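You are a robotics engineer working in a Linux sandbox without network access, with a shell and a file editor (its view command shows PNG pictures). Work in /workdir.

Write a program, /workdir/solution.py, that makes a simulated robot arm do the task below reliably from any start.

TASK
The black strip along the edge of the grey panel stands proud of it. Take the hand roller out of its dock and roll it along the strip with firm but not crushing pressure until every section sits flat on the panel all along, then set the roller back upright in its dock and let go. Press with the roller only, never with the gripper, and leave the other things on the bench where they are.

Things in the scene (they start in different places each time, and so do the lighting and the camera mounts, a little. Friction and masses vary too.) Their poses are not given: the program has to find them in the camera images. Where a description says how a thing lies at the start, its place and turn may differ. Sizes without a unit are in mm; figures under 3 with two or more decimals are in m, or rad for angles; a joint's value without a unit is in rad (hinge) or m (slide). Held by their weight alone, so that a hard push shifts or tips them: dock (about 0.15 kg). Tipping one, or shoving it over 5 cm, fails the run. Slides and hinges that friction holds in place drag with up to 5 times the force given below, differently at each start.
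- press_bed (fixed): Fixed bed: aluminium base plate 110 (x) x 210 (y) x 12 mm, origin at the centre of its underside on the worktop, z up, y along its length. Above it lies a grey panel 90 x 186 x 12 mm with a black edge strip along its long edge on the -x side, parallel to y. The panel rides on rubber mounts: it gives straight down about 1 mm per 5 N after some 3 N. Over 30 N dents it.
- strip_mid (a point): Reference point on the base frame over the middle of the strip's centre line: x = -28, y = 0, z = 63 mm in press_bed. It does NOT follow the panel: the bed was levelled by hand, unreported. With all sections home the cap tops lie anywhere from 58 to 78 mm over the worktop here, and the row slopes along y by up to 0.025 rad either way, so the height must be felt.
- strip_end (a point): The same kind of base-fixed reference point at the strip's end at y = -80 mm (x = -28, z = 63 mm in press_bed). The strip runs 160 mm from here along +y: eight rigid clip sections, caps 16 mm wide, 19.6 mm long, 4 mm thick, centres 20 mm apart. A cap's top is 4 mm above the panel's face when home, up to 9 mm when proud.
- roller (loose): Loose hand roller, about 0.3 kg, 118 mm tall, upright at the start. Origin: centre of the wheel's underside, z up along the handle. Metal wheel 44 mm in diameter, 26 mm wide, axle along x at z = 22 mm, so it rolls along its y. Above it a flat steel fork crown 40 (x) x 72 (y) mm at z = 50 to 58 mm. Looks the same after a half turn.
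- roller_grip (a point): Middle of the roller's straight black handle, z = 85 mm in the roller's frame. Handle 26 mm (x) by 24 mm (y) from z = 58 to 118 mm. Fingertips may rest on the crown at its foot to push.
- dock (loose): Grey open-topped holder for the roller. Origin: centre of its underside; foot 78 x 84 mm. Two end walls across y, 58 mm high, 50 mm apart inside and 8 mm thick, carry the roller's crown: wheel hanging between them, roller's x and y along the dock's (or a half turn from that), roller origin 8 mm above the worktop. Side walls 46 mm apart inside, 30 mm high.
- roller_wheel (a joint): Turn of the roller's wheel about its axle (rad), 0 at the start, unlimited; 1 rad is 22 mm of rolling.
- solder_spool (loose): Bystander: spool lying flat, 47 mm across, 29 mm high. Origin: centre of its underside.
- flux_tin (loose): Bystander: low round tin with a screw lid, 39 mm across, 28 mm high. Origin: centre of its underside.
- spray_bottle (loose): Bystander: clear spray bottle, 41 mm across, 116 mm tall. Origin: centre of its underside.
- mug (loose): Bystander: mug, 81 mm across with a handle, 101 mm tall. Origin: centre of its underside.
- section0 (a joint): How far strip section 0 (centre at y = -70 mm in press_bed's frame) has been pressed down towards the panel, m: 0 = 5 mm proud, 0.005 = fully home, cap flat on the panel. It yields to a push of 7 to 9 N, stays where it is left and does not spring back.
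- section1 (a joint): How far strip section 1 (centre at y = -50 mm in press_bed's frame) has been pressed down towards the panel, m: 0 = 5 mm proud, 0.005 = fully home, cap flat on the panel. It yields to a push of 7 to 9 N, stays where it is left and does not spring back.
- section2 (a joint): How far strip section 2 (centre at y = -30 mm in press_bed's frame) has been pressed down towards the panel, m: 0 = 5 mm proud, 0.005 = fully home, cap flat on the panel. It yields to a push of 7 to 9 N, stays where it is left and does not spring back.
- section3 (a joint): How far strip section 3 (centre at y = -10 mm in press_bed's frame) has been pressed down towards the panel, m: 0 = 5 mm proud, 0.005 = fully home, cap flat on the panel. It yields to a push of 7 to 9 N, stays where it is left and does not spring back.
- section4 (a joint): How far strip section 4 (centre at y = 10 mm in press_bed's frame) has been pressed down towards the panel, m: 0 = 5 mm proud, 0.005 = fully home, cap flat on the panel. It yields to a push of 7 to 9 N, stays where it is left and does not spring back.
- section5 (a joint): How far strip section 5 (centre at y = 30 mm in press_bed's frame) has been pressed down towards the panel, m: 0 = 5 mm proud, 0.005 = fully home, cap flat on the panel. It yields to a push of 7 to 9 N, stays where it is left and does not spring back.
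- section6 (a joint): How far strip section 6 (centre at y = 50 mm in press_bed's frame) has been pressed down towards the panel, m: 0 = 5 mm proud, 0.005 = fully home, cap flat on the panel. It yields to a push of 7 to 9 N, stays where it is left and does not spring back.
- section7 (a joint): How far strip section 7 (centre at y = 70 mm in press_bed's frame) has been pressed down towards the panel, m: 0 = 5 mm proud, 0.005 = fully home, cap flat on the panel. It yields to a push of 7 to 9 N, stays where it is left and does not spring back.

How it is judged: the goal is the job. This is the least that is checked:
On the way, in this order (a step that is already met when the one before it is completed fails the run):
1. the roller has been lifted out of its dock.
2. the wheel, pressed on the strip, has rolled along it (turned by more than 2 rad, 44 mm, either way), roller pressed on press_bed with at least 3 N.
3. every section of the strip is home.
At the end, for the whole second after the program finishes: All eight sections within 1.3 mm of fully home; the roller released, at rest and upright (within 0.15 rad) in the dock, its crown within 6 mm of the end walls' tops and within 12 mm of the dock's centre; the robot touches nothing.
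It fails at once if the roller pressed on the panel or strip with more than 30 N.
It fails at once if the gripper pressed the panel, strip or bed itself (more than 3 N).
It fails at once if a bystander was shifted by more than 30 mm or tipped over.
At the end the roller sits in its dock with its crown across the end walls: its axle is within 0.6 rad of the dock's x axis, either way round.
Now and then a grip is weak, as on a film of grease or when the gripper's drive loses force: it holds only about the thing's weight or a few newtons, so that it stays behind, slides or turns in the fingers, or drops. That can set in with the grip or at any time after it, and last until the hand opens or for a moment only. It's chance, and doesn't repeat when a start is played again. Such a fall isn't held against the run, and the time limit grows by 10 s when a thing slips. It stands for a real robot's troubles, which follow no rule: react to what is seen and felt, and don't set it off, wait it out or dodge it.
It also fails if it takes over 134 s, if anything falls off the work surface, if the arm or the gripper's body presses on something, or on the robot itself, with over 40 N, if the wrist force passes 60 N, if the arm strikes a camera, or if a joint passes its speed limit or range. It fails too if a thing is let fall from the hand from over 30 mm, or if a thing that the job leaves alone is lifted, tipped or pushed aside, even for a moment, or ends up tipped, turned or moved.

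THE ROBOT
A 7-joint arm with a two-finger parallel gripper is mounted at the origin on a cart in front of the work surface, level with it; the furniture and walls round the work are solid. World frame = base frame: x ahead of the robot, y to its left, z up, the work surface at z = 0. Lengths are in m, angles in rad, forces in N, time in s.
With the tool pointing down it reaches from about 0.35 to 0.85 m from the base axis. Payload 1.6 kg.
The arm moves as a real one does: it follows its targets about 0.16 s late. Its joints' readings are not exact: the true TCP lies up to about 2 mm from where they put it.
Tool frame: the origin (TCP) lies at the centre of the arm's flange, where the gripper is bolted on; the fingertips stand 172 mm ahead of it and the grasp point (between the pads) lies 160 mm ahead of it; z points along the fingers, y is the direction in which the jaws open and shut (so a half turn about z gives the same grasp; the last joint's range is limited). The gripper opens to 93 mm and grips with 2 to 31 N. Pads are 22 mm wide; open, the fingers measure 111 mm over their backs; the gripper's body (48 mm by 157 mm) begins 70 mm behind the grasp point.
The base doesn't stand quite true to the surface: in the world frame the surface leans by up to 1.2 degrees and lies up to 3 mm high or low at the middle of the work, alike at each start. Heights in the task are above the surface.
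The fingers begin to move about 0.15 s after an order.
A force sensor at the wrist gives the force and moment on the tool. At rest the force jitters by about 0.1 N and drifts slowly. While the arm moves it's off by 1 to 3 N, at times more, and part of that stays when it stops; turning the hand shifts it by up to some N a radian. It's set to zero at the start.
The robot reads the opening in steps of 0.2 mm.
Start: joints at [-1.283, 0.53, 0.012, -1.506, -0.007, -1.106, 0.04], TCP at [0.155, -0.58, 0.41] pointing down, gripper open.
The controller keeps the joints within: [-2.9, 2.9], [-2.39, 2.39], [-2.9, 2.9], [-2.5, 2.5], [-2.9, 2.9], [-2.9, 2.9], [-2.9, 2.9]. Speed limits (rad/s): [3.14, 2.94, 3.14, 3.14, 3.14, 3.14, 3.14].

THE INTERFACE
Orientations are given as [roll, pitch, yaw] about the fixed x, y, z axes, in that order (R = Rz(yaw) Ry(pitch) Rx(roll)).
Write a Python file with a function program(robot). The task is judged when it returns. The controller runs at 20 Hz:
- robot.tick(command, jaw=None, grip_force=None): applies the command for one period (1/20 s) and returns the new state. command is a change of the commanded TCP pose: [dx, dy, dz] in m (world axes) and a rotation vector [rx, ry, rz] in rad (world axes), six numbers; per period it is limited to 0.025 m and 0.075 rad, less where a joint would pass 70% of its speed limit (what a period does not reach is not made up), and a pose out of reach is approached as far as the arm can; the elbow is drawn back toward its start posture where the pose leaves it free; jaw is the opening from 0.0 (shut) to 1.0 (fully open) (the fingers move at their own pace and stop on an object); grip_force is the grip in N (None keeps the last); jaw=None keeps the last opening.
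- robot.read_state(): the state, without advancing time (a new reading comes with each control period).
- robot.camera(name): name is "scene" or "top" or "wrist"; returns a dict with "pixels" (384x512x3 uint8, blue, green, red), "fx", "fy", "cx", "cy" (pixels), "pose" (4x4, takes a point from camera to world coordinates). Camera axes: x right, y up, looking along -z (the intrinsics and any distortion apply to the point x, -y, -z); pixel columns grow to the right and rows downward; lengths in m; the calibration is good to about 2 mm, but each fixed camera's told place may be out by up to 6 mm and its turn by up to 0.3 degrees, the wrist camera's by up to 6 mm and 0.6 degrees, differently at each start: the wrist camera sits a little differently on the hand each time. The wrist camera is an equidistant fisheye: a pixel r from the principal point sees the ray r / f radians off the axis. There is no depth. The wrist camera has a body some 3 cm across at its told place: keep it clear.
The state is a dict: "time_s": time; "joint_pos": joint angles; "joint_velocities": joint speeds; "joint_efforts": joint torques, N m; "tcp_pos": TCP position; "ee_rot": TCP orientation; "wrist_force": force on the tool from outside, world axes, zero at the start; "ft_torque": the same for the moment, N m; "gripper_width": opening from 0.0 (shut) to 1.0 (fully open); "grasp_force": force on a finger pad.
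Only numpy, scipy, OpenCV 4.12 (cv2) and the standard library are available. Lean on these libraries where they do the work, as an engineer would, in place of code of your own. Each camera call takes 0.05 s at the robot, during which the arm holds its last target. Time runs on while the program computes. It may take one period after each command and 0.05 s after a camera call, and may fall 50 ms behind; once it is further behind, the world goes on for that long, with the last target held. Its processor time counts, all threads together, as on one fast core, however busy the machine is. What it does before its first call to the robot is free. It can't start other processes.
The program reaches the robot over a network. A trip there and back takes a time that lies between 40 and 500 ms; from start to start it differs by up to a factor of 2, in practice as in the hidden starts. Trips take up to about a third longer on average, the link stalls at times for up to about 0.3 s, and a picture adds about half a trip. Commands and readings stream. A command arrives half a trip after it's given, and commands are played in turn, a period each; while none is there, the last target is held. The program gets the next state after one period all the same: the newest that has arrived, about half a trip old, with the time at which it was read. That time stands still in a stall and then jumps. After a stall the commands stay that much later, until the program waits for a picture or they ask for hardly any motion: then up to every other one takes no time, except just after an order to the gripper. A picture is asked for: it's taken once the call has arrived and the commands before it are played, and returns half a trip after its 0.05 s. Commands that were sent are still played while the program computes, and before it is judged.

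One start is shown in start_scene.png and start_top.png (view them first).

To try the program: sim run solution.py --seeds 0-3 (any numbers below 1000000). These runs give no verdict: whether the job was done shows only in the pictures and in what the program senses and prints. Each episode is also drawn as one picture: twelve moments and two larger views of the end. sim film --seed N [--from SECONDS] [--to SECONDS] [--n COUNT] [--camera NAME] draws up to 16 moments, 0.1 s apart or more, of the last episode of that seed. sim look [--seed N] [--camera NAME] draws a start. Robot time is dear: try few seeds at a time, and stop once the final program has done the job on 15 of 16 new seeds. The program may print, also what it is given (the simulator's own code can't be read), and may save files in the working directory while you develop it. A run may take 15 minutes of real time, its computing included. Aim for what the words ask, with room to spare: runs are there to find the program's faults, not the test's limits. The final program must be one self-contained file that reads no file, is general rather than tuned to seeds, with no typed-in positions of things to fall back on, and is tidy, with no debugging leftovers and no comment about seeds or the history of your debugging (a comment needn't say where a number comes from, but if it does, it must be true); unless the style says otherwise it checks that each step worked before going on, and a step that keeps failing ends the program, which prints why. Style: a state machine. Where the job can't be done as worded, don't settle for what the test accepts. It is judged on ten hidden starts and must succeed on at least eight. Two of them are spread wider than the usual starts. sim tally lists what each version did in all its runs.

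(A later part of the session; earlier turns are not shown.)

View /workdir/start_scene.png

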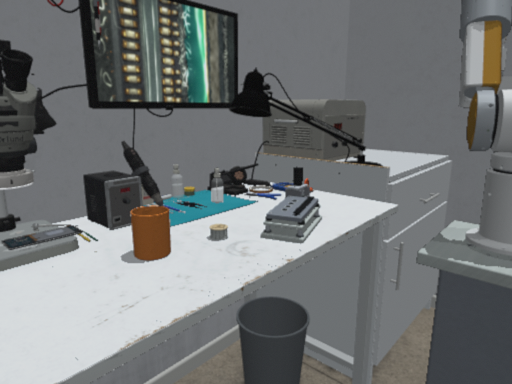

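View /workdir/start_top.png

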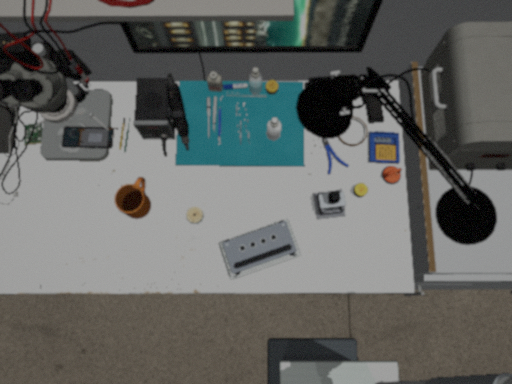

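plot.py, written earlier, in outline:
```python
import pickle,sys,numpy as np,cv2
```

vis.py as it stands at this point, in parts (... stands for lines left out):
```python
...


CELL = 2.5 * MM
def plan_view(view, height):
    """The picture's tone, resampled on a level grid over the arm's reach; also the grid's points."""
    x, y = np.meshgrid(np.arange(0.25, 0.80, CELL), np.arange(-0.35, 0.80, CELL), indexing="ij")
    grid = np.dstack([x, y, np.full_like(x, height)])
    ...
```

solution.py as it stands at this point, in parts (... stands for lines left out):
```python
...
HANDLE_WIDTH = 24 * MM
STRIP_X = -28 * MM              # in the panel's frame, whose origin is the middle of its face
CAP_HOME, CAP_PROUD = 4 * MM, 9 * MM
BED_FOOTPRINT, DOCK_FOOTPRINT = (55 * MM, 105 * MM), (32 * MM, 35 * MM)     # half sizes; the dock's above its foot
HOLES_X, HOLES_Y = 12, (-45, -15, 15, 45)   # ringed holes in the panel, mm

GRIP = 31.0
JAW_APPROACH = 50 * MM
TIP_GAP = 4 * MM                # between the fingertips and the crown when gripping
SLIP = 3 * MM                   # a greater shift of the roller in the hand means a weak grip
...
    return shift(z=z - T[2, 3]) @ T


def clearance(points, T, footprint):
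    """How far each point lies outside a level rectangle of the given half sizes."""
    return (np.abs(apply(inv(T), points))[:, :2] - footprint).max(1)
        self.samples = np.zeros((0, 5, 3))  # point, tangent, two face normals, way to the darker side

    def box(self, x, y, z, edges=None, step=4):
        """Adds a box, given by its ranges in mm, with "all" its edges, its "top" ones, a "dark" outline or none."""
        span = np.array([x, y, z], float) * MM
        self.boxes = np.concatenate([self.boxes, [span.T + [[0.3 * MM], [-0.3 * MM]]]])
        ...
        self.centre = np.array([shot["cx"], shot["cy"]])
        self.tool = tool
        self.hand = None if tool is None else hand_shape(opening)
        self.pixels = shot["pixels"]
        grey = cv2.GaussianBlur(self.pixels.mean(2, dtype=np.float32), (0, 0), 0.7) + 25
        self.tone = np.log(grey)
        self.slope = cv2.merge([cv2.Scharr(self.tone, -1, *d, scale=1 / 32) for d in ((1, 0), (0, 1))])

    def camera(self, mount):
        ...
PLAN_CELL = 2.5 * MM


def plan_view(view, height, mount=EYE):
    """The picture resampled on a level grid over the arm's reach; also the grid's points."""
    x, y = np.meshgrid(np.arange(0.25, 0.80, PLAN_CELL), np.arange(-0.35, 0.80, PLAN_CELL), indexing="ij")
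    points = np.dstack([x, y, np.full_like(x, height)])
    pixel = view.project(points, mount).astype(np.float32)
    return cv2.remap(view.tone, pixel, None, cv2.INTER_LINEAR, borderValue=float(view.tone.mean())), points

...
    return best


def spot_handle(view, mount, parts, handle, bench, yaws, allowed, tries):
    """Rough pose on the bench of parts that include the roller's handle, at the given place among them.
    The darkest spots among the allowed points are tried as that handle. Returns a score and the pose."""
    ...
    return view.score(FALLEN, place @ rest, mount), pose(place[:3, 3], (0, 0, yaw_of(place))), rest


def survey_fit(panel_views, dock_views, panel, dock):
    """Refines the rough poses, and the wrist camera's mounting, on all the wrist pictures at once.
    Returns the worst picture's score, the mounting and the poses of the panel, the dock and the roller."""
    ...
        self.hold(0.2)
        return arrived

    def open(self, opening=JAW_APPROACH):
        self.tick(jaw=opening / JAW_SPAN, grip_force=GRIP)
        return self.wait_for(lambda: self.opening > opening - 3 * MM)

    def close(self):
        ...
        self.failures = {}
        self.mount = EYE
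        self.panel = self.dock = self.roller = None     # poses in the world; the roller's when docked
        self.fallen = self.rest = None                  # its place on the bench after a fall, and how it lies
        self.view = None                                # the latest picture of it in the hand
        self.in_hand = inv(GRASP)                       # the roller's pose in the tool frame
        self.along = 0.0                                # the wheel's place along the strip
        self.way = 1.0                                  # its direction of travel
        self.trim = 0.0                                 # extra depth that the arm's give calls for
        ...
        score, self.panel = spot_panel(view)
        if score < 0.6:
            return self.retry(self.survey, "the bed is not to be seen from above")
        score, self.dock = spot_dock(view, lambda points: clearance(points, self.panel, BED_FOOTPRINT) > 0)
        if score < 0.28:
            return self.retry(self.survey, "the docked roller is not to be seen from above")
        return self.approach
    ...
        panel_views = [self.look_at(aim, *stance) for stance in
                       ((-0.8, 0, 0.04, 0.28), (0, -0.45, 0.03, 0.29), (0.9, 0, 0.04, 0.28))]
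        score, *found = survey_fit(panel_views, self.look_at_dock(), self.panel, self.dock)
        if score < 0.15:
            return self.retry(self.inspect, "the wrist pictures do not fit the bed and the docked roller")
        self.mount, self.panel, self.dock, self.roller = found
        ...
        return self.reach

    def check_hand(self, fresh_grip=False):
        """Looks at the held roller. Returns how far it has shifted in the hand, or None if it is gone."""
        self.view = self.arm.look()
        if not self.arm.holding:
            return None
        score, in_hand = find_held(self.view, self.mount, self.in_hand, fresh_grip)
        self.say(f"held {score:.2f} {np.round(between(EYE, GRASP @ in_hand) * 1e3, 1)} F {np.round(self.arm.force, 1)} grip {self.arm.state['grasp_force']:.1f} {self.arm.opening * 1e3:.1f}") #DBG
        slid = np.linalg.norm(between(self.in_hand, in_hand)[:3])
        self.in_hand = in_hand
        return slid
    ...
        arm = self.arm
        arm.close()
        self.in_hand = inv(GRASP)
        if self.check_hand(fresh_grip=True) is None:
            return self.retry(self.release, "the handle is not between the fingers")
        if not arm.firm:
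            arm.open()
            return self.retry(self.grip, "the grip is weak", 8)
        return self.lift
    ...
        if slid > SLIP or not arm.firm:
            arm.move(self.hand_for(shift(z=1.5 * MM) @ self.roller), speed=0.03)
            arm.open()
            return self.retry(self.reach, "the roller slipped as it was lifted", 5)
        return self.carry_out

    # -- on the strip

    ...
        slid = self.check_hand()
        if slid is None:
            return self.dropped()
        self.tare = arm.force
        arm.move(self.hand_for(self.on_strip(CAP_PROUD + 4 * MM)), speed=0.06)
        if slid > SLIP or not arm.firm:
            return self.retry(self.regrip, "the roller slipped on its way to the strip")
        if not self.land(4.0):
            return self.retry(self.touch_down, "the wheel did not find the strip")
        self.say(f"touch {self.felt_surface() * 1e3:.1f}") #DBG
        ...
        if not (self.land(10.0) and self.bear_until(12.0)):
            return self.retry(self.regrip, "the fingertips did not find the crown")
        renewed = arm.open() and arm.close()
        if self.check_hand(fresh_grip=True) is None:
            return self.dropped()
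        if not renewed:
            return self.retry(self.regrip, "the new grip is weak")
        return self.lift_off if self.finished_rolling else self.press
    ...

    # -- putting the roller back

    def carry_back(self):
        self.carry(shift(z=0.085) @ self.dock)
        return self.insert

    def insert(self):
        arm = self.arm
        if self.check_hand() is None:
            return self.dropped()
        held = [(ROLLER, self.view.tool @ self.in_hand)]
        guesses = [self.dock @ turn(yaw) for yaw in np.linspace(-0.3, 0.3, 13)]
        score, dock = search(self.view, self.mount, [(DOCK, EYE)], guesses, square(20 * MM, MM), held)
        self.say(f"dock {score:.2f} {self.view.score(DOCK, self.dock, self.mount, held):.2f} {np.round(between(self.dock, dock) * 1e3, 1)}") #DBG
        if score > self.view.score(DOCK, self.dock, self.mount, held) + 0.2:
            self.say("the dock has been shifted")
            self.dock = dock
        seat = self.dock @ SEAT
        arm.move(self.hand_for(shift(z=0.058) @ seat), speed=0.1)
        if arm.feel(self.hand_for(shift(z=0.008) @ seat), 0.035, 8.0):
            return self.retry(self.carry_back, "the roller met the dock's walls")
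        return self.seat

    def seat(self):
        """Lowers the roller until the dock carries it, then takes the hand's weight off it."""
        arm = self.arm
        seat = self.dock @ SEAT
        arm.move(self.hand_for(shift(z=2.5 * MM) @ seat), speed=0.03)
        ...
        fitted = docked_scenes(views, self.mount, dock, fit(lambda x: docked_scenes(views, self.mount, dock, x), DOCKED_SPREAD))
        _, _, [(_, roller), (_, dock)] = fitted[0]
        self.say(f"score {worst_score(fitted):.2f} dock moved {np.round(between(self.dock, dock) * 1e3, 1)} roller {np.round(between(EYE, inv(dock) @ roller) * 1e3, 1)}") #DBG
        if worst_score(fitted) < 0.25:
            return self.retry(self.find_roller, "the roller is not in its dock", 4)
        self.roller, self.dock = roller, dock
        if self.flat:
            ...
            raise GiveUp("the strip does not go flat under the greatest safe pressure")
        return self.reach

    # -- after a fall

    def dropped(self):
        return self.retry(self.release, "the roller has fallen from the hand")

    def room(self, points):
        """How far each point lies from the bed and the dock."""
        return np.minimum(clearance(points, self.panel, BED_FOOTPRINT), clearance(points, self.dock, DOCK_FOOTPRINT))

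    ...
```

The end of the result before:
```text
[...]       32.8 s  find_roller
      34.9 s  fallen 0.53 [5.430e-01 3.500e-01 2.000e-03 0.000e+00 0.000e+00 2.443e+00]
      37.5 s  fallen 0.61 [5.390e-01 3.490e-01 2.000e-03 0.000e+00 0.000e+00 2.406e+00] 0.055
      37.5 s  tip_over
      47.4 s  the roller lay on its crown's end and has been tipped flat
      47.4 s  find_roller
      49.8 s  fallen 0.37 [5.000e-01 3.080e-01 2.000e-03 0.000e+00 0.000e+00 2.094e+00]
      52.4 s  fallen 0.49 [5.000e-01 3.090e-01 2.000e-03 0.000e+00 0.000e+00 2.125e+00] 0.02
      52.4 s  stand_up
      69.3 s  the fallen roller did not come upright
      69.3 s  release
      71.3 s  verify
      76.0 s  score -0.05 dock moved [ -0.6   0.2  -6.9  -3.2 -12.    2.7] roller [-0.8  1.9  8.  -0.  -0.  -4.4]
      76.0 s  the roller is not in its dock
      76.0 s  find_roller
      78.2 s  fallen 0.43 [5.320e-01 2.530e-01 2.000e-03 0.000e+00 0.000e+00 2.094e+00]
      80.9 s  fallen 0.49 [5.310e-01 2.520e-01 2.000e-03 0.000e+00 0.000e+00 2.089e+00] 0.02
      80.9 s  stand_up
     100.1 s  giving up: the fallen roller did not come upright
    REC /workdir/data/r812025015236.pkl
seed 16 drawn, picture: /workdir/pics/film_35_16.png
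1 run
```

```bash
cd /workdir; python3 - <<'E'
from plot import *
ims=[]
for s,a,b in ((27,62,79),(16,55,71)):
    plot(s,a,b);i=cv2.imread('p.png');ims+=[i[:280],i[540:810],i[1080:]]
cv2.imwrite('p.png',np.vstack(ims))
E
sim film --seed 27 --from 65.5 --to 72 --n 12 --camera wrist
```

View /workdir/p.png

View /workdir/pics/part_2_27.png

```text
picture: /workdir/pics/part_2_27.png
```

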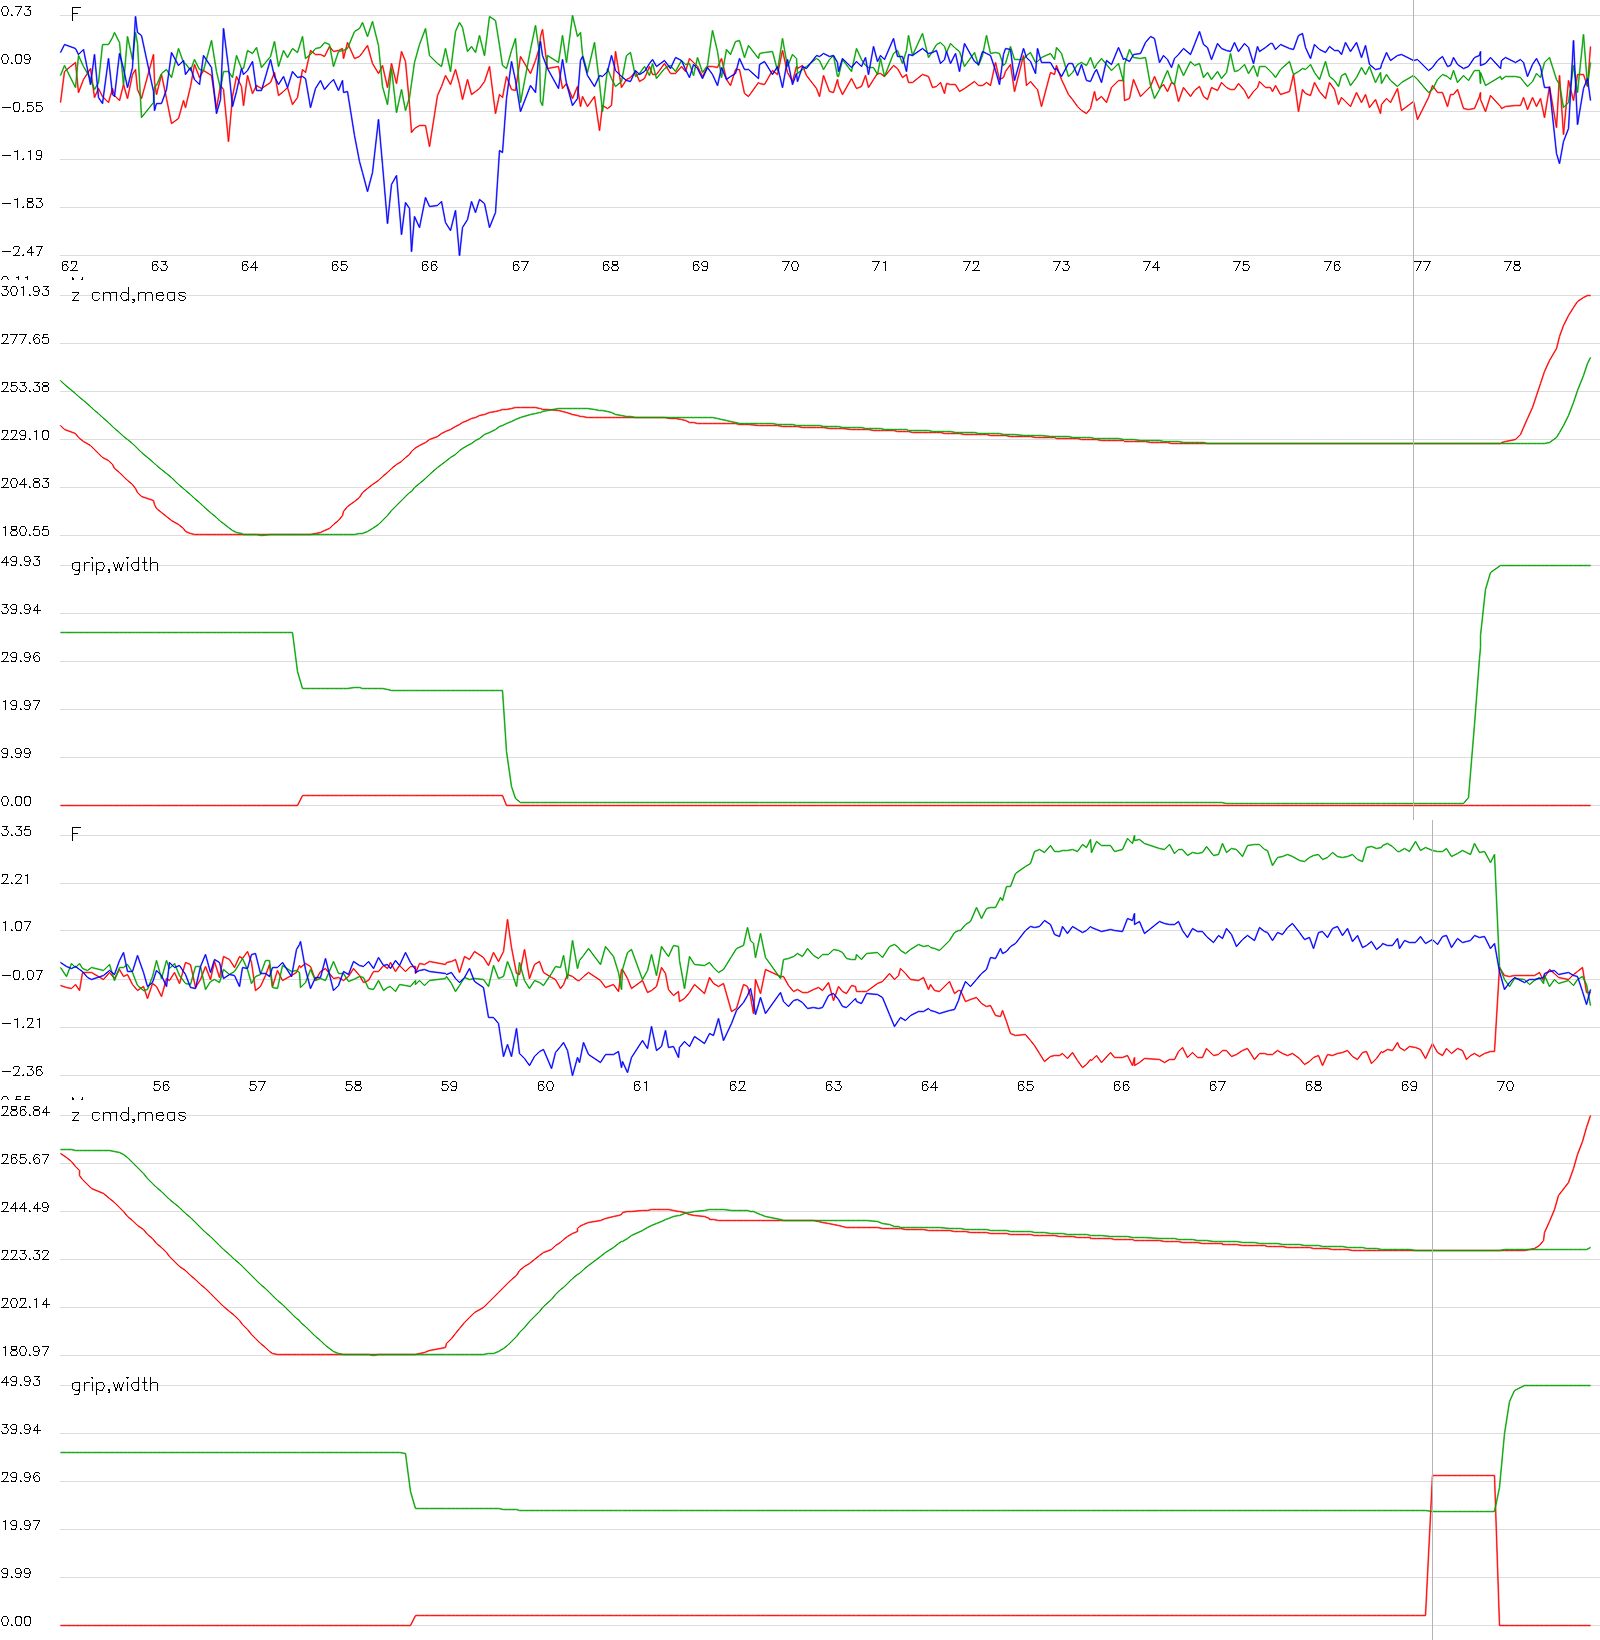

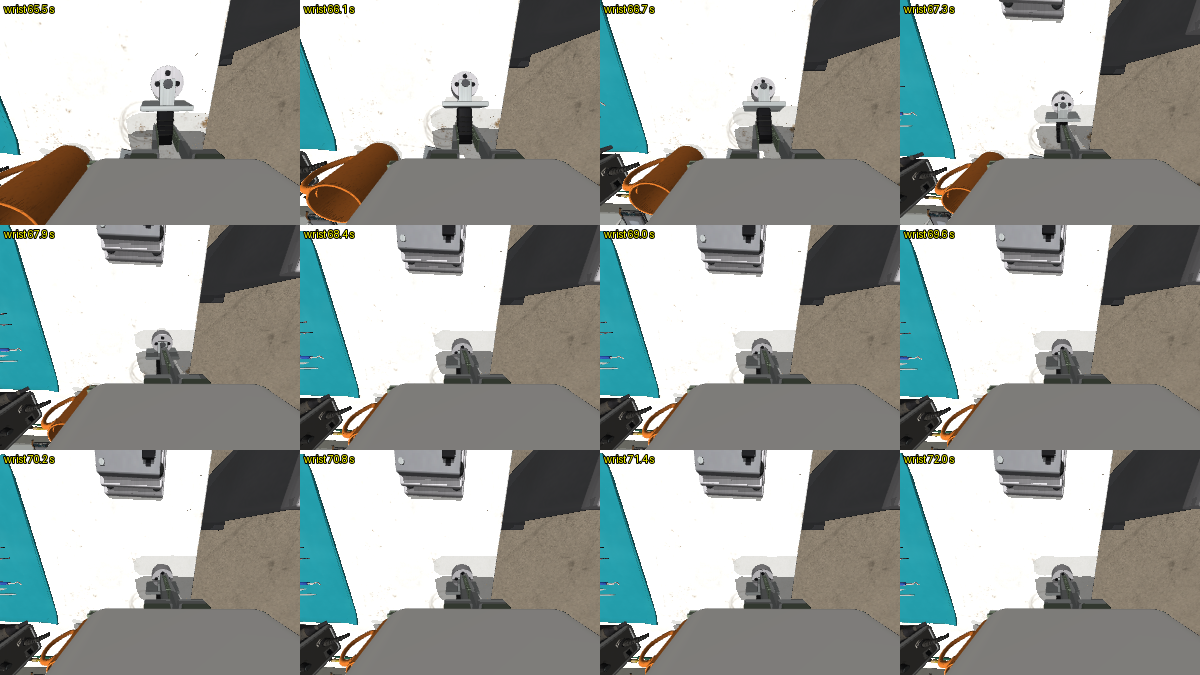

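```bash
cd /workdir; cp solution.py with_rescue.py.txt; python3 - <<'E'
import re
s=open('solution.py').read()
def rep(a,b,new):
    global s
    i=s.index(a);j=s.index(b,i);s=s[:i]+new+s[j:]
def sub(a,b):
    global s
    assert a in s,a
    s=s.replace(a,b)
s=re.sub(r'(?m)^.*#DBG\n','',s)
rep("FALLEN = ","DOCKED = ","")
rep("    def ring(","    def add",'''    def ring(self, centre, radius, darker):
        """Adds a level circle, in mm, that is darker outside (1) or inside (-1)."""
        up = np.array([0, 0, 1])
        for angle in np.arange(12) * np.pi / 6:
            out = np.array([np.cos(angle), np.sin(angle), 0])
            self.add((centre + radius * out) * MM, np.cross(up, out), up, -up, darker * out)
        return self

''')
sub('''with "all" its edges, its "top" ones, a "dark" outline or none."""''','''with the edges of its "top", a "dark" outline or no edges."""''')
rep("def spot_handle","def survey_fit",'''def spot_dock(view, panel):
    """Rough pose of the dock with the roller in it: the darkest spots off the panel are tried as
    the roller's handle. Returns a score and the pose."""
    tone, points = plan_view(view, 0.11)
    spots = cv2.GaussianBlur(tone, (0, 0), 12) - cv2.GaussianBlur(tone, (0, 0), 4)
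    off_panel = (np.abs(apply(inv(panel), points))[..., :2] > [0.055, 0.105]).any(-1)
    peak = (spots == cv2.dilate(spots, np.ones((17, 17)))) & off_panel
    best = (0.0, EYE)
    for x, y, _ in points[peak][np.argsort(-spots[peak])[:24]]:
        guesses = [pose((x, y, 0), (0, 0, yaw)) for yaw in np.radians(np.arange(-90, 90, 12))]
        best = max(best, search(view, EYE, DOCKED, guesses, square(12 * MM, 2 * MM)), key=lambda found: found[0])
        if best[0] > 1.5 * GOOD_SCORE:
            break
    return best


''')
sub('''def plan_view(view, height, mount=EYE):
    """The picture resampled''','''def plan_view(view, height):
    """A fixed camera's picture resampled''');sub("pixel = view.project(points, mount).astype","pixel = view.project(points, EYE).astype")
rep("def clearance","DOWN = ","")
rep("BED_FOOTPRINT, DOCK","HOLES_X","")
sub("spot_dock(view, lambda points: clearance(points, self.panel, BED_FOOTPRINT) > 0)","spot_dock(view, self.panel)")
sub("score < 0.28","score < GOOD_SCORE");sub("score < 0.15","score < GOOD_SCORE")
sub("GRIP = 31.0\n","GOOD_SCORE = 0.25               # least agreement of an edge model with a picture that counts as found\n\nGRIP = 31.0\n")
sub('''        self.pixels = shot["pixels"]
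        grey = cv2.GaussianBlur(self.pixels.mean(2, dtype=np.float32), (0, 0), 0.7) + 25
        self.tone = np.log(grey)
''','''        self.tone = np.log(cv2.GaussianBlur(shot["pixels"].mean(2, dtype=np.float32), (0, 0), 0.7) + 25)
''')
sub('''    def open(self, opening=JAW_APPROACH):
        self.tick(jaw=opening / JAW_SPAN, grip_force=GRIP)
        return self.wait_for(lambda: self.opening > opening - 3 * MM)''','''    def open(self):
        self.tick(jaw=JAW_APPROACH / JAW_SPAN)
        return self.wait_for(lambda: self.opening > JAW_APPROACH - 3 * MM)''').__class__
sub("self.tick(jaw=JAW_APPROACH / JAW_SPAN)\n","self.tick(jaw=JAW_APPROACH / JAW_SPAN, grip_force=GRIP)\n")
sub("        self.fallen = self.rest = None                  # its place on the bench after a fall, and how it lies\n        self.view = None                                # the latest picture of it in the hand\n","")
sub("        self.along = 0.0 ","        self.view = None                                # the latest picture of it there\n        self.along = 0.0 ")
sub('''Returns how far it has shifted in the hand, or None if it is gone."""''','''Returns how far it has shifted in the hand:
        infinite if its pose cannot be made out, None if it is gone."""''')
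sub('''        slid = np.linalg.norm(between(self.in_hand''','''        if score < GOOD_SCORE:
            return np.inf
        slid = np.linalg.norm(between(self.in_hand''')
sub('''        if self.check_hand(fresh_grip=True) is None:
            return self.retry(self.release, "the handle''','''        if self.check_hand(fresh_grip=True) in (None, np.inf):
            return self.retry(self.release, "the handle''')
sub('''"the roller slipped as it was lifted", 5)
''','''"the roller slipped as it was lifted", 5)
        self.tare = arm.force
''')
rep("        self.tare = arm.force\n        arm.move(self.hand_for(self.on_strip(CAP_PROUD + 4","        if not self.land(4.0)",'''        weak = slid > SLIP or not arm.firm
        if not weak:
            self.tare = arm.force
        arm.move(self.hand_for(self.on_strip(CAP_PROUD + 4 * MM)), speed=0.06)
        if weak:
            return self.retry(self.regrip, "the roller slipped on its way to the strip")
''')
sub('''        if self.check_hand(fresh_grip=True) is None:
            return self.dropped()
        if not renewed:
            return self.retry(self.regrip, "the new grip is weak")''','''        slid = self.check_hand(fresh_grip=True)
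        if slid is None:
            return self.dropped()
        if not (renewed and arm.firm) or slid == np.inf:
            return self.retry(self.regrip, "the new grip is no better", 5)''')
rep("    def carry_back","    def seat",'''    def carry_back(self):
        """Brings the wheel into the dock's mouth, from where it cannot drop out of the fingers."""
        self.carry(shift(z=0.055) @ self.dock)
        return self.insert

    def insert(self):
        slid = self.check_hand()
        if slid is None:
            return self.dropped()
        if slid == np.inf:
            return self.retry(self.insert, "the roller's pose in the hand is unclear")
        held = [(ROLLER, self.view.tool @ self.in_hand)]
        guesses = [self.dock @ turn(yaw) for yaw in np.linspace(-0.2, 0.2, 9)]
        score, dock = search(self.view, self.mount, [(DOCK, EYE)], guesses, square(15 * MM, MM), held)
        if score > self.view.score(DOCK, self.dock, self.mount, held) + 0.2:
            self.say("the dock has shifted")
            self.dock = dock
        goal = self.hand_for(shift(z=8 * MM) @ self.dock @ SEAT)
        self.arm.move(at_height(goal, self.arm.target[2, 3]), speed=0.05, ramp=0.2)
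        if self.arm.feel(goal, 0.03, 8.0):
            return self.retry(self.carry_back, "the roller met the dock's walls")
        return self.seat

''')
sub('''        if worst_score(fitted) < 0.25:
            return self.retry(self.find_roller, "the roller is not in its dock", 4)''','''        if worst_score(fitted) < GOOD_SCORE:
            return self.retry(self.verify, "the roller is not in its dock, and can be taken only from there", 2)''')
rep("    # -- after a fall","    def done",'''    def dropped(self):
        """The job can go on only if the roller has fallen into its dock."""
        return self.retry(self.release, "the roller has fallen from the hand")

''')
open('solution.py','w').write(s)
E
python3 - <<'E'
import pickle,numpy as np,sys
sys.path.insert(0,'/workdir')
from solution import *
for k in (25,46):
    d=pickle.load(open(f'/workdir/data/s{k}.pkl','rb'))
    print(np.round([(inv(pose(s['tcp_pos'],s['ee_rot']))@c['pose'])[:3,3]*1e3 for n,c,s in d['pics'][1:]],1).tolist())
E
cat solution.py
```

```text
[[80.1, -19.0, 19.9], [79.7, -19.1, 20.2], [79.3, -19.2, 20.1], [79.6, -18.9, 20.0], [79.6, -19.1, 20.1], [79.6, -19.4, 20.5], [79.6, -19.3, 20.5], [79.9, -19.3, 20.6], [79.6, -19.4, 20.5], [79.6, -19.4, 20.6], [79.6, -19.4, 19.9], [80.1, -19.1, 21.0], [79.3, -19.6, 20.2]]
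[[79.9, -18.8, 19.7], [79.2, -19.1, 20.6], [79.3, -19.4, 20.0], [79.7, -18.5, 19.9], [79.6, -19.0, 19.9], [79.6, -19.3, 20.5], [79.6, -19.3, 20.5], [79.5, -19.8, 20.6], [79.7, -19.3, 20.5], [79.6, -19.4, 20.6], [79.5, -19.2, 20.4], [80.0, -19.2, 20.8], [79.3, -19.5, 19.7]]
"""Rolls the edge strip of the press bed home with the hand roller, then docks the roller again.

The top camera finds the bed and the dock roughly. Edge models fitted to wrist pictures give their
exact poses, the wrist camera's true mounting and the way the roller sits in the hand. The pressure
on the strip is held with the wrist's force sensor. The job itself is the state machine in Job.
"""
import cv2
import numpy as np
from scipy.ndimage import map_coordinates
from scipy.optimize import least_squares
from scipy.spatial.transform import Rotation

MM = 1e-3
PERIOD = 0.05
EYE = np.eye(4)
inv = np.linalg.inv

JAW_SPAN = 93 * MM
FINGERTIPS = 172 * MM           # ahead of the TCP
CROWN_TOP = 58 * MM             # in the roller's frame
HANDLE_WIDTH = 24 * MM
STRIP_X = -28 * MM              # in the panel's frame, whose origin is the middle of its face
CAP_HOME, CAP_PROUD = 4 * MM, 9 * MM
HOLES_X, HOLES_Y = 12, (-45, -15, 15, 45)   # ringed holes in the panel, mm

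GOOD_SCORE = 0.25               # least agreement of an edge model with a picture that counts as found

GRIP = 31.0
JAW_APPROACH = 50 * MM
TIP_GAP = 4 * MM                # between the fingertips and the crown when gripping
SLIP = 3 * MM                   # a greater shift of the roller in the hand means a weak grip
CARRY_HEIGHT = 0.125            # of the wheel's underside: clear of the bed, the dock and the bystanders

PANEL_PRELOAD, PANEL_STIFFNESS = 3.0, 4.7 / MM
ARM_GIVE = 0.39 * MM            # per newton and square metre of reach
ROLL_FORCES = (19.0, 19.0, 21.0, 23.0, 24.0)    # one for each pass
ROLL_END = 72 * MM              # the wheel turns back this far from the strip's middle
ROLL_SPEED = 20 * MM


# ---------------------------------------------------------------- geometry

def pose(xyz=(0, 0, 0), rpy=(0, 0, 0)):
    """4x4 transform from a position and roll, pitch, yaw."""
    T = np.eye(4)
    T[:3, :3] = Rotation.from_euler("xyz", rpy).as_matrix()
    T[:3, 3] = xyz
    return T


def twist(v):
    """4x4 transform from a shift and a rotation vector."""
    T = np.eye(4)
    T[:3, :3] = cv2.Rodrigues(np.array(v[3:], float))[0]
    T[:3, 3] = v[:3]
    return T


def shift(x=0.0, y=0.0, z=0.0):
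    return twist([x, y, z, 0, 0, 0])


def turn(yaw):
    return twist([0, 0, 0, 0, 0, yaw])


def between(a, b):
    """The shift and the rotation vector, in the outer frame's axes, that take pose a to pose b."""
    return np.r_[b[:3, 3] - a[:3, 3], Rotation.from_matrix(b[:3, :3] @ a[:3, :3].T).as_rotvec()]


def moved(T, change):
    """The inverse of between()."""
    result = twist(change)
    result[:3, :3] = result[:3, :3] @ T[:3, :3]
    result[:3, 3] += T[:3, 3]
    return result


def apply(T, points):
    return points @ T[:3, :3].T + T[:3, 3]


def yaw_of(T):
    return np.arctan2(T[1, 0], T[0, 0])


def level(T):
    """The pose without its tilt, half turned if need be so that its x axis points away from the robot."""
    return pose(T[:3, 3], (0, 0, (yaw_of(T) + np.pi / 2) % np.pi - np.pi / 2))


def at_height(T, z):
    return shift(z=z - T[2, 3]) @ T


DOWN = pose(rpy=(np.pi, 0, 0))
SEAT = shift(z=8 * MM)                                      # the roller in its dock
GRASP = shift(z=CROWN_TOP + TIP_GAP + FINGERTIPS) @ DOWN    # the tool on the roller


# ---------------------------------------------------------------- edge models

class Shape:
    """Edge model of a rigid thing: samples along its edges, and boxes that can hide them."""

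    def __init__(self):
        self.boxes = np.zeros((0, 2, 3))    # lower and upper corner
        self.samples = np.zeros((0, 5, 3))  # point, tangent, two face normals, way to the darker side

    def box(self, x, y, z, edges=None, step=4):
        """Adds a box, given by its ranges in mm, with the edges of its "top", a "dark" outline or no edges."""
        span = np.array([x, y, z], float) * MM
        self.boxes = np.concatenate([self.boxes, [span.T + [[0.3 * MM], [-0.3 * MM]]]])
        axes = np.eye(3)
        for along, i, j in np.ndindex(3, 2, 2) if edges else ():
            a, b = (along + 1) % 3, (along + 2) % 3
            n1, n2 = axes[a] * (2 * i - 1), axes[b] * (2 * j - 1)
            if edges == "top" and n1[2] + n2[2] < 1:
                continue
            count = max(1, int(np.ptp(span[along]) / (step * MM)))
            for s in np.linspace(*span[along], count + 2)[1:-1]:
                point = axes[along] * s + axes[a] * span[a, i] + axes[b] * span[b, j]
                self.add(point, axes[along], n1, n2, -(n1 + n2) * (edges == "dark"))
        return self

    def ring(self, centre, radius, darker):
        """Adds a level circle, in mm, that is darker outside (1) or inside (-1)."""
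        up = np.array([0, 0, 1])
        for angle in np.arange(12) * np.pi / 6:
            out = np.array([np.cos(angle), np.sin(angle), 0])
            self.add((centre + radius * out) * MM, np.cross(up, out), up, -up, darker * out)
        return self

    def add(self, *sample):
        self.samples = np.concatenate([self.samples, [sample]])

    def hides(self, eye, points):
        """Which points lie behind one of the boxes, seen from eye (all in the shape's frame)."""
        t = (self.boxes - eye)[:, :, :, None] / (points - eye + 1e-12).T
        enter, leave = t.min(1).max(1), t.max(1).min(1)
        return ((enter < leave) & (enter < 1) & (leave > 0)).any(0)


def panel_shape():
    panel = Shape().box((-45, 45), (-93, 93), (-12, 0), "top", 8).box((-36, -20), (-80, 80), (3, 9), "dark", 8)
    for y in HOLES_Y:
        panel.ring((HOLES_X, y, 2.7), 6, -1).ring((HOLES_X, y, 2.7), 9, 1)
    return panel


def hand_shape(opening):
    """Outline of the fingers and the gripper's body in the tool frame."""
    half = opening / MM / 2
    hand = Shape().box((-24, 24), (-80, 80), (0, 90))
    for side in (-1, 1):
        hand.box((-10, 10), sorted(side * (half + np.array([0.5, 10]))), (90, 172))
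        hand.box((-14, 14), sorted(side * (half + np.array([0.5, 40]))), (90, 105))
    return hand


PANEL = panel_shape()
ROLLER = (Shape().box((-12.4, 12.4), (-11.6, 11.6), (59.5, 118), "dark", 3)
          .box((-20, 20), (-36, 36), (50, 58), "top", 3)
          .box((-17, 17), (-21, 21), (1, 50)))
DOCK = (Shape().box((-39, 39), (-42, 42), (0, 4), "top")
        .box((-29, 29), (25, 33), (4, 58), "top").box((-29, 29), (-33, -25), (4, 58), "top")
        .box((23, 29), (-25, 25), (4, 30)).box((-29, -23), (-25, 25), (4, 30)))
DOCKED = [(ROLLER, SEAT), (DOCK, EYE)]


# ---------------------------------------------------------------- vision

class View:
    """One picture with its camera model. A wrist picture comes with the tool's pose and the jaws' opening.
    In the methods, mount is the wrist camera's true pose relative to its told one."""

    def __init__(self, shot, tool=None, opening=None):
        self.told = np.array(shot["pose"])
        self.focal = np.array([shot["fx"], shot["fy"]])
        self.centre = np.array([shot["cx"], shot["cy"]])
        self.tool = tool
        self.hand = None if tool is None else hand_shape(opening)
        self.tone = np.log(cv2.GaussianBlur(shot["pixels"].mean(2, dtype=np.float32), (0, 0), 0.7) + 25)
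        self.slope = cv2.merge([cv2.Scharr(self.tone, -1, *d, scale=1 / 32) for d in ((1, 0), (0, 1))])

    def camera(self, mount):
        return self.told if self.tool is None else self.told @ mount

    def project(self, points, mount):
        camera = self.camera(mount)
        p = (points - camera[:3, 3]) @ camera[:3, :3] * [1, -1, -1]
        if self.tool is None:
            return self.centre + self.focal * p[..., :2] / p[..., 2:]
        r = np.hypot(p[..., :1], p[..., 1:2]) + 1e-12
        return self.centre + self.focal * p[..., :2] * np.arctan2(r, p[..., 2:]) / r

    def sees(self, points, mount):
        """Which points lie within the picture and are not behind the hand."""
        pixel = self.project(points, mount)
        seen = (pixel > 6).all(1) & (pixel < np.array(self.tone.shape[::-1]) - 7).all(1)
        if self.tool is not None:
            into = inv(self.tool)
            seen &= ~self.hand.hides(apply(into, self.camera(mount)[:3, 3]), apply(into, points))
        return seen

    def edges(self, shape, T, mount, others=()):
        """The shape's edge samples that are in sight: model points, pixels, normals in the picture,
        and whether each normal is known to point from dark to bright."""
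        eye = self.camera(mount)[:3, 3]
        point, tangent, n1, n2, dark = shape.samples.transpose(1, 0, 2)
        sight = apply(inv(T), eye) - point
        front1, front2 = (sight * n1).sum(1) > 0, (sight * n2).sum(1) > 0
        signed = dark.any(1)
        keep = np.where(signed, front1 ^ front2, front1 | front2) & self.sees(apply(T, point), mount)
        for other, place in [(shape, T), *others]:
            into = inv(place)
            keep &= ~other.hides(apply(into, eye), apply(into @ T, point))
        pixel, ahead, darker = self.project(apply(T, np.stack([point, point + tangent * MM, point + dark * MM])), mount)
        normal = (ahead - pixel)[:, ::-1] * [1, -1]
        normal /= np.linalg.norm(normal, axis=1, keepdims=True) + 1e-12
        normal[((darker - pixel) * normal).sum(1) > 0] *= -1
        return point[keep], pixel[keep], normal[keep], signed[keep]

    def agreement(self, pixel, normal, signed):
        """How well the picture's gradients agree with edge samples, up to 1 each."""
        g = cv2.remap(self.slope, pixel.astype(np.float32).reshape(-1, len(normal), 2), None, cv2.INTER_LINEAR)
        nx, ny = normal.T.astype(np.float32)
        across, along = g[..., 0] * nx + g[..., 1] * ny, np.abs(g[..., 0] * ny - g[..., 1] * nx)
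        return (np.where(signed, across, np.abs(across)) - along) / (np.hypot(across, along) + 0.03)

    def score(self, shape, T, mount, others=()):
        """Mean agreement of a posed shape with the picture."""
        _, pixel, normal, signed = self.edges(shape, T, mount, others)
        return self.agreement(pixel, normal, signed).sum() / (len(pixel) + 10) if len(pixel) else 0.0

    def match(self, pixel, normal, signed, reach):
        """Looks along each normal for the edge; returns its offset in pixels and a weight."""
        offsets = np.arange(-reach, reach + 0.01, 0.25)
        at = (pixel[:, None] + offsets[:, None] * normal[:, None]).transpose(2, 0, 1)[::-1]
        tone, gx, gy = (map_coordinates(image, at, order=1, mode="nearest")
                        for image in (self.tone, self.slope[..., 0], self.slope[..., 1]))
        grey = np.exp(tone)
        g = (gx * normal[:, :1] + gy * normal[:, 1:]) * grey / grey.mean(1, keepdims=True)
        g = np.maximum(np.where(signed[:, None], g, np.abs(g)), 0)
        peaks = np.zeros_like(g)
        peaks[:, 1:-1] = g[:, 1:-1] * (g[:, 1:-1] >= g[:, :-2]) * (g[:, 1:-1] > g[:, 2:])
        best = (peaks / (peaks + 0.05) * np.exp(-(offsets / reach) ** 2)).argmax(1)
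        near = g * (np.abs(offsets - offsets[best][:, None]) < 1.1)
        strength = peaks[np.arange(len(g)), best]
        return near @ offsets / (near.sum(1) + 1e-9), strength ** 2 / (strength ** 2 + 0.025 ** 2)


def each_with_rest(things):
    for k, (shape, T) in enumerate(things):
        yield shape, T, things[:k] + things[k + 1:]


def grid(x, y, z, step):
    """Shifts that fill the given ranges."""
    axes = [np.arange(low, high + step / 2, step) for low, high in (x, y, z)]
    return np.stack(np.meshgrid(*axes), -1).reshape(-1, 3)


def square(reach, step):
    return grid((-reach, reach), (-reach, reach), (0, 0), step)


def search(view, mount, parts, guesses, shifts, blockers=()):
    """Tries each guessed pose of the parts (shape, pose within the whole) with each shift in the world.
    Returns the best edge score and its pose."""
    best = (0.0, guesses[0])
    for T in guesses:
        total, count = np.zeros(len(shifts)), 10
        for shape, place, others in each_with_rest([(shape, T @ local) for shape, local in parts]):
            point, pixel, normal, signed = view.edges(shape, place, mount, [*others, *blockers])
            if len(point):
                rate = (view.project(apply(place, point) + np.eye(3)[:, None] * MM, mount) - pixel) / MM
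                total += view.agreement(pixel + np.tensordot(shifts, rate, 1), normal, signed).sum(1)
                count += len(point)
        if total.max() / count > best[0]:
            best = (total.max() / count, shift(*shifts[total.argmax()]) @ T)
    return best


def fit(scenes, spread, start=0.0, reaches=(4, 3, 2, 2)):
    """Fits parameters, which have a prior of the given spread about zero, to the edges in pictures.
    scenes(x) lists (view, mount, [(shape, pose), ...]). Each round matches edges within a reach in pixels
    and takes one robust Gauss-Newton step."""
    spread = np.asarray(spread, float)
    u = start / spread
    for reach in reaches:
        matches = []
        for view, mount, things in scenes(u * spread):
            for shape, T, others in each_with_rest(things):
                point, pixel, normal, signed = view.edges(shape, T, mount, others)
                offset, weight = view.match(pixel, normal, signed, reach)
                matches.append((point, pixel + offset[:, None] * normal, normal, weight))
        points, *columns = zip(*matches)
        target, normal, weight = map(np.concatenate, columns)

        def misses(trial):
            placed = [(view, mount, T) for view, mount, things in scenes(trial * spread) for _, T in things]
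            pixel = [view.project(apply(T, point), mount) for (view, mount, T), point in zip(placed, points)]
            return ((np.concatenate(pixel) - target) * normal).sum(1)

        miss = misses(u)
        jacobian = np.stack([(misses(u + 0.01 * e) - miss) / 0.01 for e in np.eye(len(u))], 1)
        step = np.zeros(len(u))
        for _ in range(5):
            w = np.sqrt(weight / (1 + ((miss + jacobian @ step) / (0.25 * reach)) ** 2)) / 1.5
            step = np.linalg.lstsq(np.vstack([jacobian * w[:, None], np.eye(len(u))]), -np.r_[miss * w, u])[0]
        u += step
    return u * spread


PLAN_CELL = 2.5 * MM


def plan_view(view, height):
    """A fixed camera's picture resampled on a level grid over the arm's reach; also the grid's points."""
    x, y = np.meshgrid(np.arange(0.25, 0.80, PLAN_CELL), np.arange(-0.35, 0.80, PLAN_CELL), indexing="ij")
    points = np.dstack([x, y, np.full_like(x, height)])
< truncated lines 326-570 >
...ections have been felt to give way
        self.flat = False

    def run(self):
        state = self.survey
        try:
            while state:
                self.say(state.__name__)
                state = state()
        except GiveUp as reason:
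            self.say(f"giving up: {reason}")

    def say(self, text):
        print(f"{self.arm.state['time_s']:6.1f} s  {text}")

    def retry(self, state, problem, tries=3):
        """Goes on with a state that mends the problem, unless the problem keeps coming back."""
        self.failures[problem] = self.failures.get(problem, 0) + 1
        if self.failures[problem] >= tries:
            raise GiveUp(problem)
        self.say(problem)
        return state

    # -- finding things

    def survey(self):
        view = View(self.robot.camera("top"))
        score, self.panel = spot_panel(view)
        if score < 0.6:
            return self.retry(self.survey, "the bed is not to be seen from above")
        score, self.dock = spot_dock(view, self.panel)
        if score < GOOD_SCORE:
            return self.retry(self.survey, "the docked roller is not to be seen from above")
        return self.approach

    def approach(self):
        """Swings over to the bench on a tight arc about the base, inside the furniture at its side."""
        start = self.arm.target
        first, last = (np.arctan2(T[1, 3], T[0, 3]) for T in (start, self.panel))
        arc = [turn(bearing) @ shift(0.42, 0, start[2, 3]) @ DOWN for bearing in np.linspace(first + 0.3, last - 0.3, 5)]
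        self.arm.move(*arc, speed=0.4, ramp=0.7)
        return self.inspect

    def look_at(self, place, yaw, pitch, back, distance):
        self.arm.move(place @ pose(rpy=(0, pitch, yaw)) @ shift(-back, 0, distance) @ DOWN)
        return self.arm.look()

    def look_at_dock(self):
        return [self.look_at(level(self.dock), 0, 0, back, height) for back, height in ((0.08, 0.36), (0.01, 0.33))]

    def inspect(self):
        """Looks at the bed with the hand turned and tilted in different ways, then at the dock."""
        x, y, z = self.panel[:3, 3]
        aim = shift(min(x, 0.55), y, z)     # no further out than need be: there is clutter at the back
        panel_views = [self.look_at(aim, *stance) for stance in
                       ((-0.8, 0, 0.04, 0.28), (0, -0.45, 0.03, 0.29), (0.9, 0, 0.04, 0.28))]
        score, *found = survey_fit(panel_views, self.look_at_dock(), self.panel, self.dock)
        if score < GOOD_SCORE:
            return self.retry(self.inspect, "the wrist pictures do not fit the bed and the docked roller")
        self.mount, self.panel, self.dock, self.roller = found
        return self.reach

    def check_hand(self, fresh_grip=False):
        """Looks at the held roller. Returns how far it has shifted in the hand:
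        infinite if its pose cannot be made out, None if it is gone."""
        self.view = self.arm.look()
        if not self.arm.holding:
            return None
        score, in_hand = find_held(self.view, self.mount, self.in_hand, fresh_grip)
        if score < GOOD_SCORE:
            return np.inf
        slid = np.linalg.norm(between(self.in_hand, in_hand)[:3])
        self.in_hand = in_hand
        return slid

    def hand_for(self, roller):
        """The tool's pose that holds the roller upright at the given pose."""
        return level(roller) @ inv(self.in_hand)

    def carry(self, roller):
        """Lifts the roller to carrying height, takes it across and lowers it to the given pose."""
        goal = self.hand_for(roller)
        high = self.hand_for(at_height(roller, CARRY_HEIGHT))
        self.arm.move(at_height(self.arm.target, high[2, 3]), high, goal, speed=0.22, ramp=0.5)

    # -- taking the roller

    def reach(self):
        """Lowers the open fingers to either side of the docked roller's handle."""
        arm = self.arm
        grip = level(self.roller) @ GRASP
        arm.tick(jaw=JAW_APPROACH / JAW_SPAN, grip_force=GRIP)
        arm.move(at_height(grip, arm.target[2, 3]), speed=0.1)
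        arm.move(shift(z=0.012) @ grip, speed=0.1)
        if not arm.settle() or arm.feel(grip, 0.015, 5.0):
            return self.retry(self.release, "the fingers did not get down beside the handle")
        return self.grip

    def grip(self):
        arm = self.arm
        arm.close()
        self.in_hand = inv(GRASP)
        if self.check_hand(fresh_grip=True) in (None, np.inf):
            return self.retry(self.release, "the handle is not between the fingers")
        if not arm.firm:
            arm.open()
            return self.retry(self.grip, "the grip is weak", 8)
        return self.lift

    def lift(self):
        """Raises the roller a little, so that the dock still holds it if the fingers do not."""
        arm = self.arm
        arm.move(shift(z=0.015) @ arm.target, speed=0.05)
        arm.hold(0.2)
        slid = self.check_hand()
        if slid is None:
            return self.dropped()
        if slid > SLIP or not arm.firm:
            arm.move(self.hand_for(shift(z=1.5 * MM) @ self.roller), speed=0.03)
            arm.open()
            return self.retry(self.reach, "the roller slipped as it was lifted", 5)
        self.tare = arm.force
        return self.carry_out

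    # -- on the strip

    def on_strip(self, height):
        """The roller's pose with its underside at this height over the panel's face."""
        return self.panel @ shift(STRIP_X, self.along, height)

    def wheel(self):
        """Where the readings put the wheel's underside in the panel's frame."""
        return (inv(self.panel) @ self.arm.tool @ self.in_hand)[:3, 3]

    def load(self):
        """The force of the strip on the wheel, in the panel's frame."""
        return (self.arm.force - self.tare) @ self.panel[:3, :3]

    def felt_surface(self):
        """Height of the unloaded caps under the wheel, from the readings of its height and its load."""
        return self.wheel()[2] + max(self.load()[2] - PANEL_PRELOAD, 0) / PANEL_STIFFNESS

    def bear(self, force, gain=0.12):
        """One period of pressing. Each reading tells where the unloaded surface lies, however late
        it arrives; the target is set as far below that as the force needs."""
        if self.arm.fresh:
            self.surface += gain * (self.felt_surface() - self.surface)
        give = ARM_GIVE * force * np.sum(self.arm.target[:2, 3] ** 2)
        depth = (force - PANEL_PRELOAD) / PANEL_STIFFNESS + give + self.trim
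        self.arm.tick(self.hand_for(self.on_strip(self.surface - depth)))

    def bear_until(self, force):
        """Presses in place until the force is about reached; returns whether it was."""
        self.surface = self.felt_surface()
        for _ in range(round(6.0 / PERIOD)):
            self.bear(force, 0.3)
            if abs(self.load()[2] - force) < 0.25 * force:
                return True
        return False

    def land(self, load):
        """Lowers the hand until the wheel bears a load; returns whether it does. The hand stops in any
        case a little beyond where its fingertips would hold the roller on a flat strip."""
        floor = (self.on_strip(CAP_HOME - 6 * MM) @ GRASP @ shift(z=TIP_GAP))[2, 3]
        return self.load()[2] > load or self.arm.feel(at_height(self.arm.target, floor), 5 * MM, load, self.tare)

    def carry_out(self):
        self.way = -np.copysign(1, apply(inv(self.panel), self.dock[:3, 3])[1])
        self.along = -self.way * ROLL_END
        self.carry(self.on_strip(CAP_PROUD + 25 * MM))
        return self.touch_down

    def touch_down(self):
        arm = self.arm
        slid = self.check_hand()
        if slid is None:
            return self.dropped()
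        weak = slid > SLIP or not arm.firm
        if not weak:
            self.tare = arm.force
        arm.move(self.hand_for(self.on_strip(CAP_PROUD + 4 * MM)), speed=0.06)
        if weak:
            return self.retry(self.regrip, "the roller slipped on its way to the strip")
        if not self.land(4.0):
            return self.retry(self.touch_down, "the wheel did not find the strip")
        return self.press

    def press(self):
        if not self.bear_until(ROLL_FORCES[self.passes]):
            return self.retry(self.regrip, "the pressure does not build up")
        return self.roll

    def roll(self):
        """Rolls to the strip's end. A proud section holds the wheel back as it is pressed down, or lifts
        it if it does not yield: the strip is flat once a whole pass under full pressure feels neither."""
        arm, force = self.arm, ROLL_FORCES[self.passes]
        start, felt = self.along, []
        for step in range(round((2 * ROLL_END / ROLL_SPEED + 3) / PERIOD)):
            self.along = np.clip(start + self.way * ROLL_SPEED * PERIOD * step, -ROLL_END, ROLL_END)
            self.bear(force)
            along, (_, drag, load) = self.wheel()[1], self.load()
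            if not arm.firm or load < 0.4 * force:
                self.along = np.clip(along - self.way * 5 * MM, -ROLL_END, ROLL_END)
                arm.move(self.hand_for(self.on_strip(self.surface - 2 * MM)), speed=0.08, ramp=0.15)    # back over the wheel
                return self.retry(self.regrip, "the roller slipped while rolling", 4)
            if arm.fresh:
                self.trim = np.clip(self.trim + 0.012 * (force - load) / PANEL_STIFFNESS, -0.8 * MM, 0.8 * MM)
                felt.append((along, -self.way * drag, load, self.felt_surface()))
                self.yielded |= felt[-1][1] > 4.0
            if self.way * along > ROLL_END - 2 * MM:
                break
        else:
            return self.retry(self.regrip, "the wheel did not reach the strip's end")
        self.way = -self.way
        if abs(self.along - start) < 1.9 * ROLL_END:
            return self.roll
        self.passes += 1
        along, drag, load, surface = np.transpose(felt)
        bump = drag.max() - np.percentile(drag, 20)
        waviness = np.ptp(surface - np.polyval(np.polyfit(along, surface, 1), along))
        self.say(f"pass {self.passes}: {load.min():.0f} to {load.max():.0f} N, bumps {bump:.1f} N, "
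                 f"waviness {waviness / MM:.1f} mm, caps {surface.mean() / MM:.1f} mm over the panel")
        self.flat = self.yielded and bump < 2.5 and waviness < 1.0 * MM and load.min() > 0.75 * force
        return self.lift_off if self.finished_rolling else self.roll

    @property
    def finished_rolling(self):
        return self.flat or self.passes == len(ROLL_FORCES)

    def regrip(self):
        """Renews the grip while the roller stands on the strip: the fingers slide down the handle until
        their tips hold the crown down, and open and close there."""
        arm = self.arm
        if arm.opening < HANDLE_WIDTH / 2:
            return self.dropped()
        self.land(2.0)
        arm.tick(grip_force=2.0)
        arm.hold(1.0)
        self.in_hand = shift(z=-TIP_GAP) @ inv(GRASP)
        if not (self.land(10.0) and self.bear_until(12.0)):
            return self.retry(self.regrip, "the fingertips did not find the crown")
        renewed = arm.open() and arm.close()
        slid = self.check_hand(fresh_grip=True)
        if slid is None:
            return self.dropped()
        if not (renewed and arm.firm) or slid == np.inf:
            return self.retry(self.regrip, "the new grip is no better", 5)
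        return self.lift_off if self.finished_rolling else self.press

    def lift_off(self):
        """Raises the roller a little, so that the strip still bears it if the fingers do not."""
        arm = self.arm
        slid = self.check_hand()
        if slid is not None and slid < SLIP and arm.firm:
            arm.move(self.hand_for(self.on_strip(self.felt_surface() + 8 * MM)), speed=0.04)
            arm.hold(0.2)
            slid = self.check_hand()
        if slid is None:
            return self.dropped()
        if slid > SLIP or not arm.firm:
            return self.retry(self.regrip, "the roller slipped on the strip", 4)
        return self.carry_back

    # -- putting the roller back

    def carry_back(self):
        """Brings the wheel into the dock's mouth, from where it cannot drop out of the fingers."""
        self.carry(shift(z=0.055) @ self.dock)
        return self.insert

    def insert(self):
        slid = self.check_hand()
        if slid is None:
            return self.dropped()
        if slid == np.inf:
            return self.retry(self.insert, "the roller's pose in the hand is unclear")
        held = [(ROLLER, self.view.tool @ self.in_hand)]
        guesses = [self.dock @ turn(yaw) for yaw in np.linspace(-0.2, 0.2, 9)]
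        score, dock = search(self.view, self.mount, [(DOCK, EYE)], guesses, square(15 * MM, MM), held)
        if score > self.view.score(DOCK, self.dock, self.mount, held) + 0.2:
            self.say("the dock has shifted")
            self.dock = dock
        goal = self.hand_for(shift(z=8 * MM) @ self.dock @ SEAT)
        self.arm.move(at_height(goal, self.arm.target[2, 3]), speed=0.05, ramp=0.2)
        if self.arm.feel(goal, 0.03, 8.0):
            return self.retry(self.carry_back, "the roller met the dock's walls")
        return self.seat

    def seat(self):
        """Lowers the roller until the dock carries it, then takes the hand's weight off it."""
        arm = self.arm
        seat = self.dock @ SEAT
        arm.move(self.hand_for(shift(z=2.5 * MM) @ seat), speed=0.03)
        arm.settle()
        if arm.feel(self.hand_for(shift(z=-4 * MM) @ seat), 1.5 * MM, 2.0):
            arm.move(shift(z=1.2 * MM) @ arm.target)
        return self.release

    def release(self):
        arm = self.arm
        if not arm.open():
            return self.retry(self.release, "the hand does not open")
        arm.move(shift(z=0.075) @ arm.target, speed=0.12)
        return self.verify

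    def verify(self):
        """Looks whether the roller sits in its dock, and takes it again if there is rolling left to do."""
        views = self.look_at_dock()
        dock = find_docked(views, self.mount, self.dock)
        fitted = docked_scenes(views, self.mount, dock, fit(lambda x: docked_scenes(views, self.mount, dock, x), DOCKED_SPREAD))
        _, _, [(_, roller), (_, dock)] = fitted[0]
        if worst_score(fitted) < GOOD_SCORE:
            return self.retry(self.verify, "the roller is not in its dock, and can be taken only from there", 2)
        self.roller, self.dock = roller, dock
        if self.flat:
            return self.done
        if self.finished_rolling:
            raise GiveUp("the strip does not go flat under the greatest safe pressure")
        return self.reach

    def dropped(self):
        """The job can go on only if the roller has fallen into its dock."""
        return self.retry(self.release, "the roller has fallen from the hand")

    def done(self):
        self.say("the strip is flat and the roller is back in its dock")


def program(robot):
    Job(robot).run()
```

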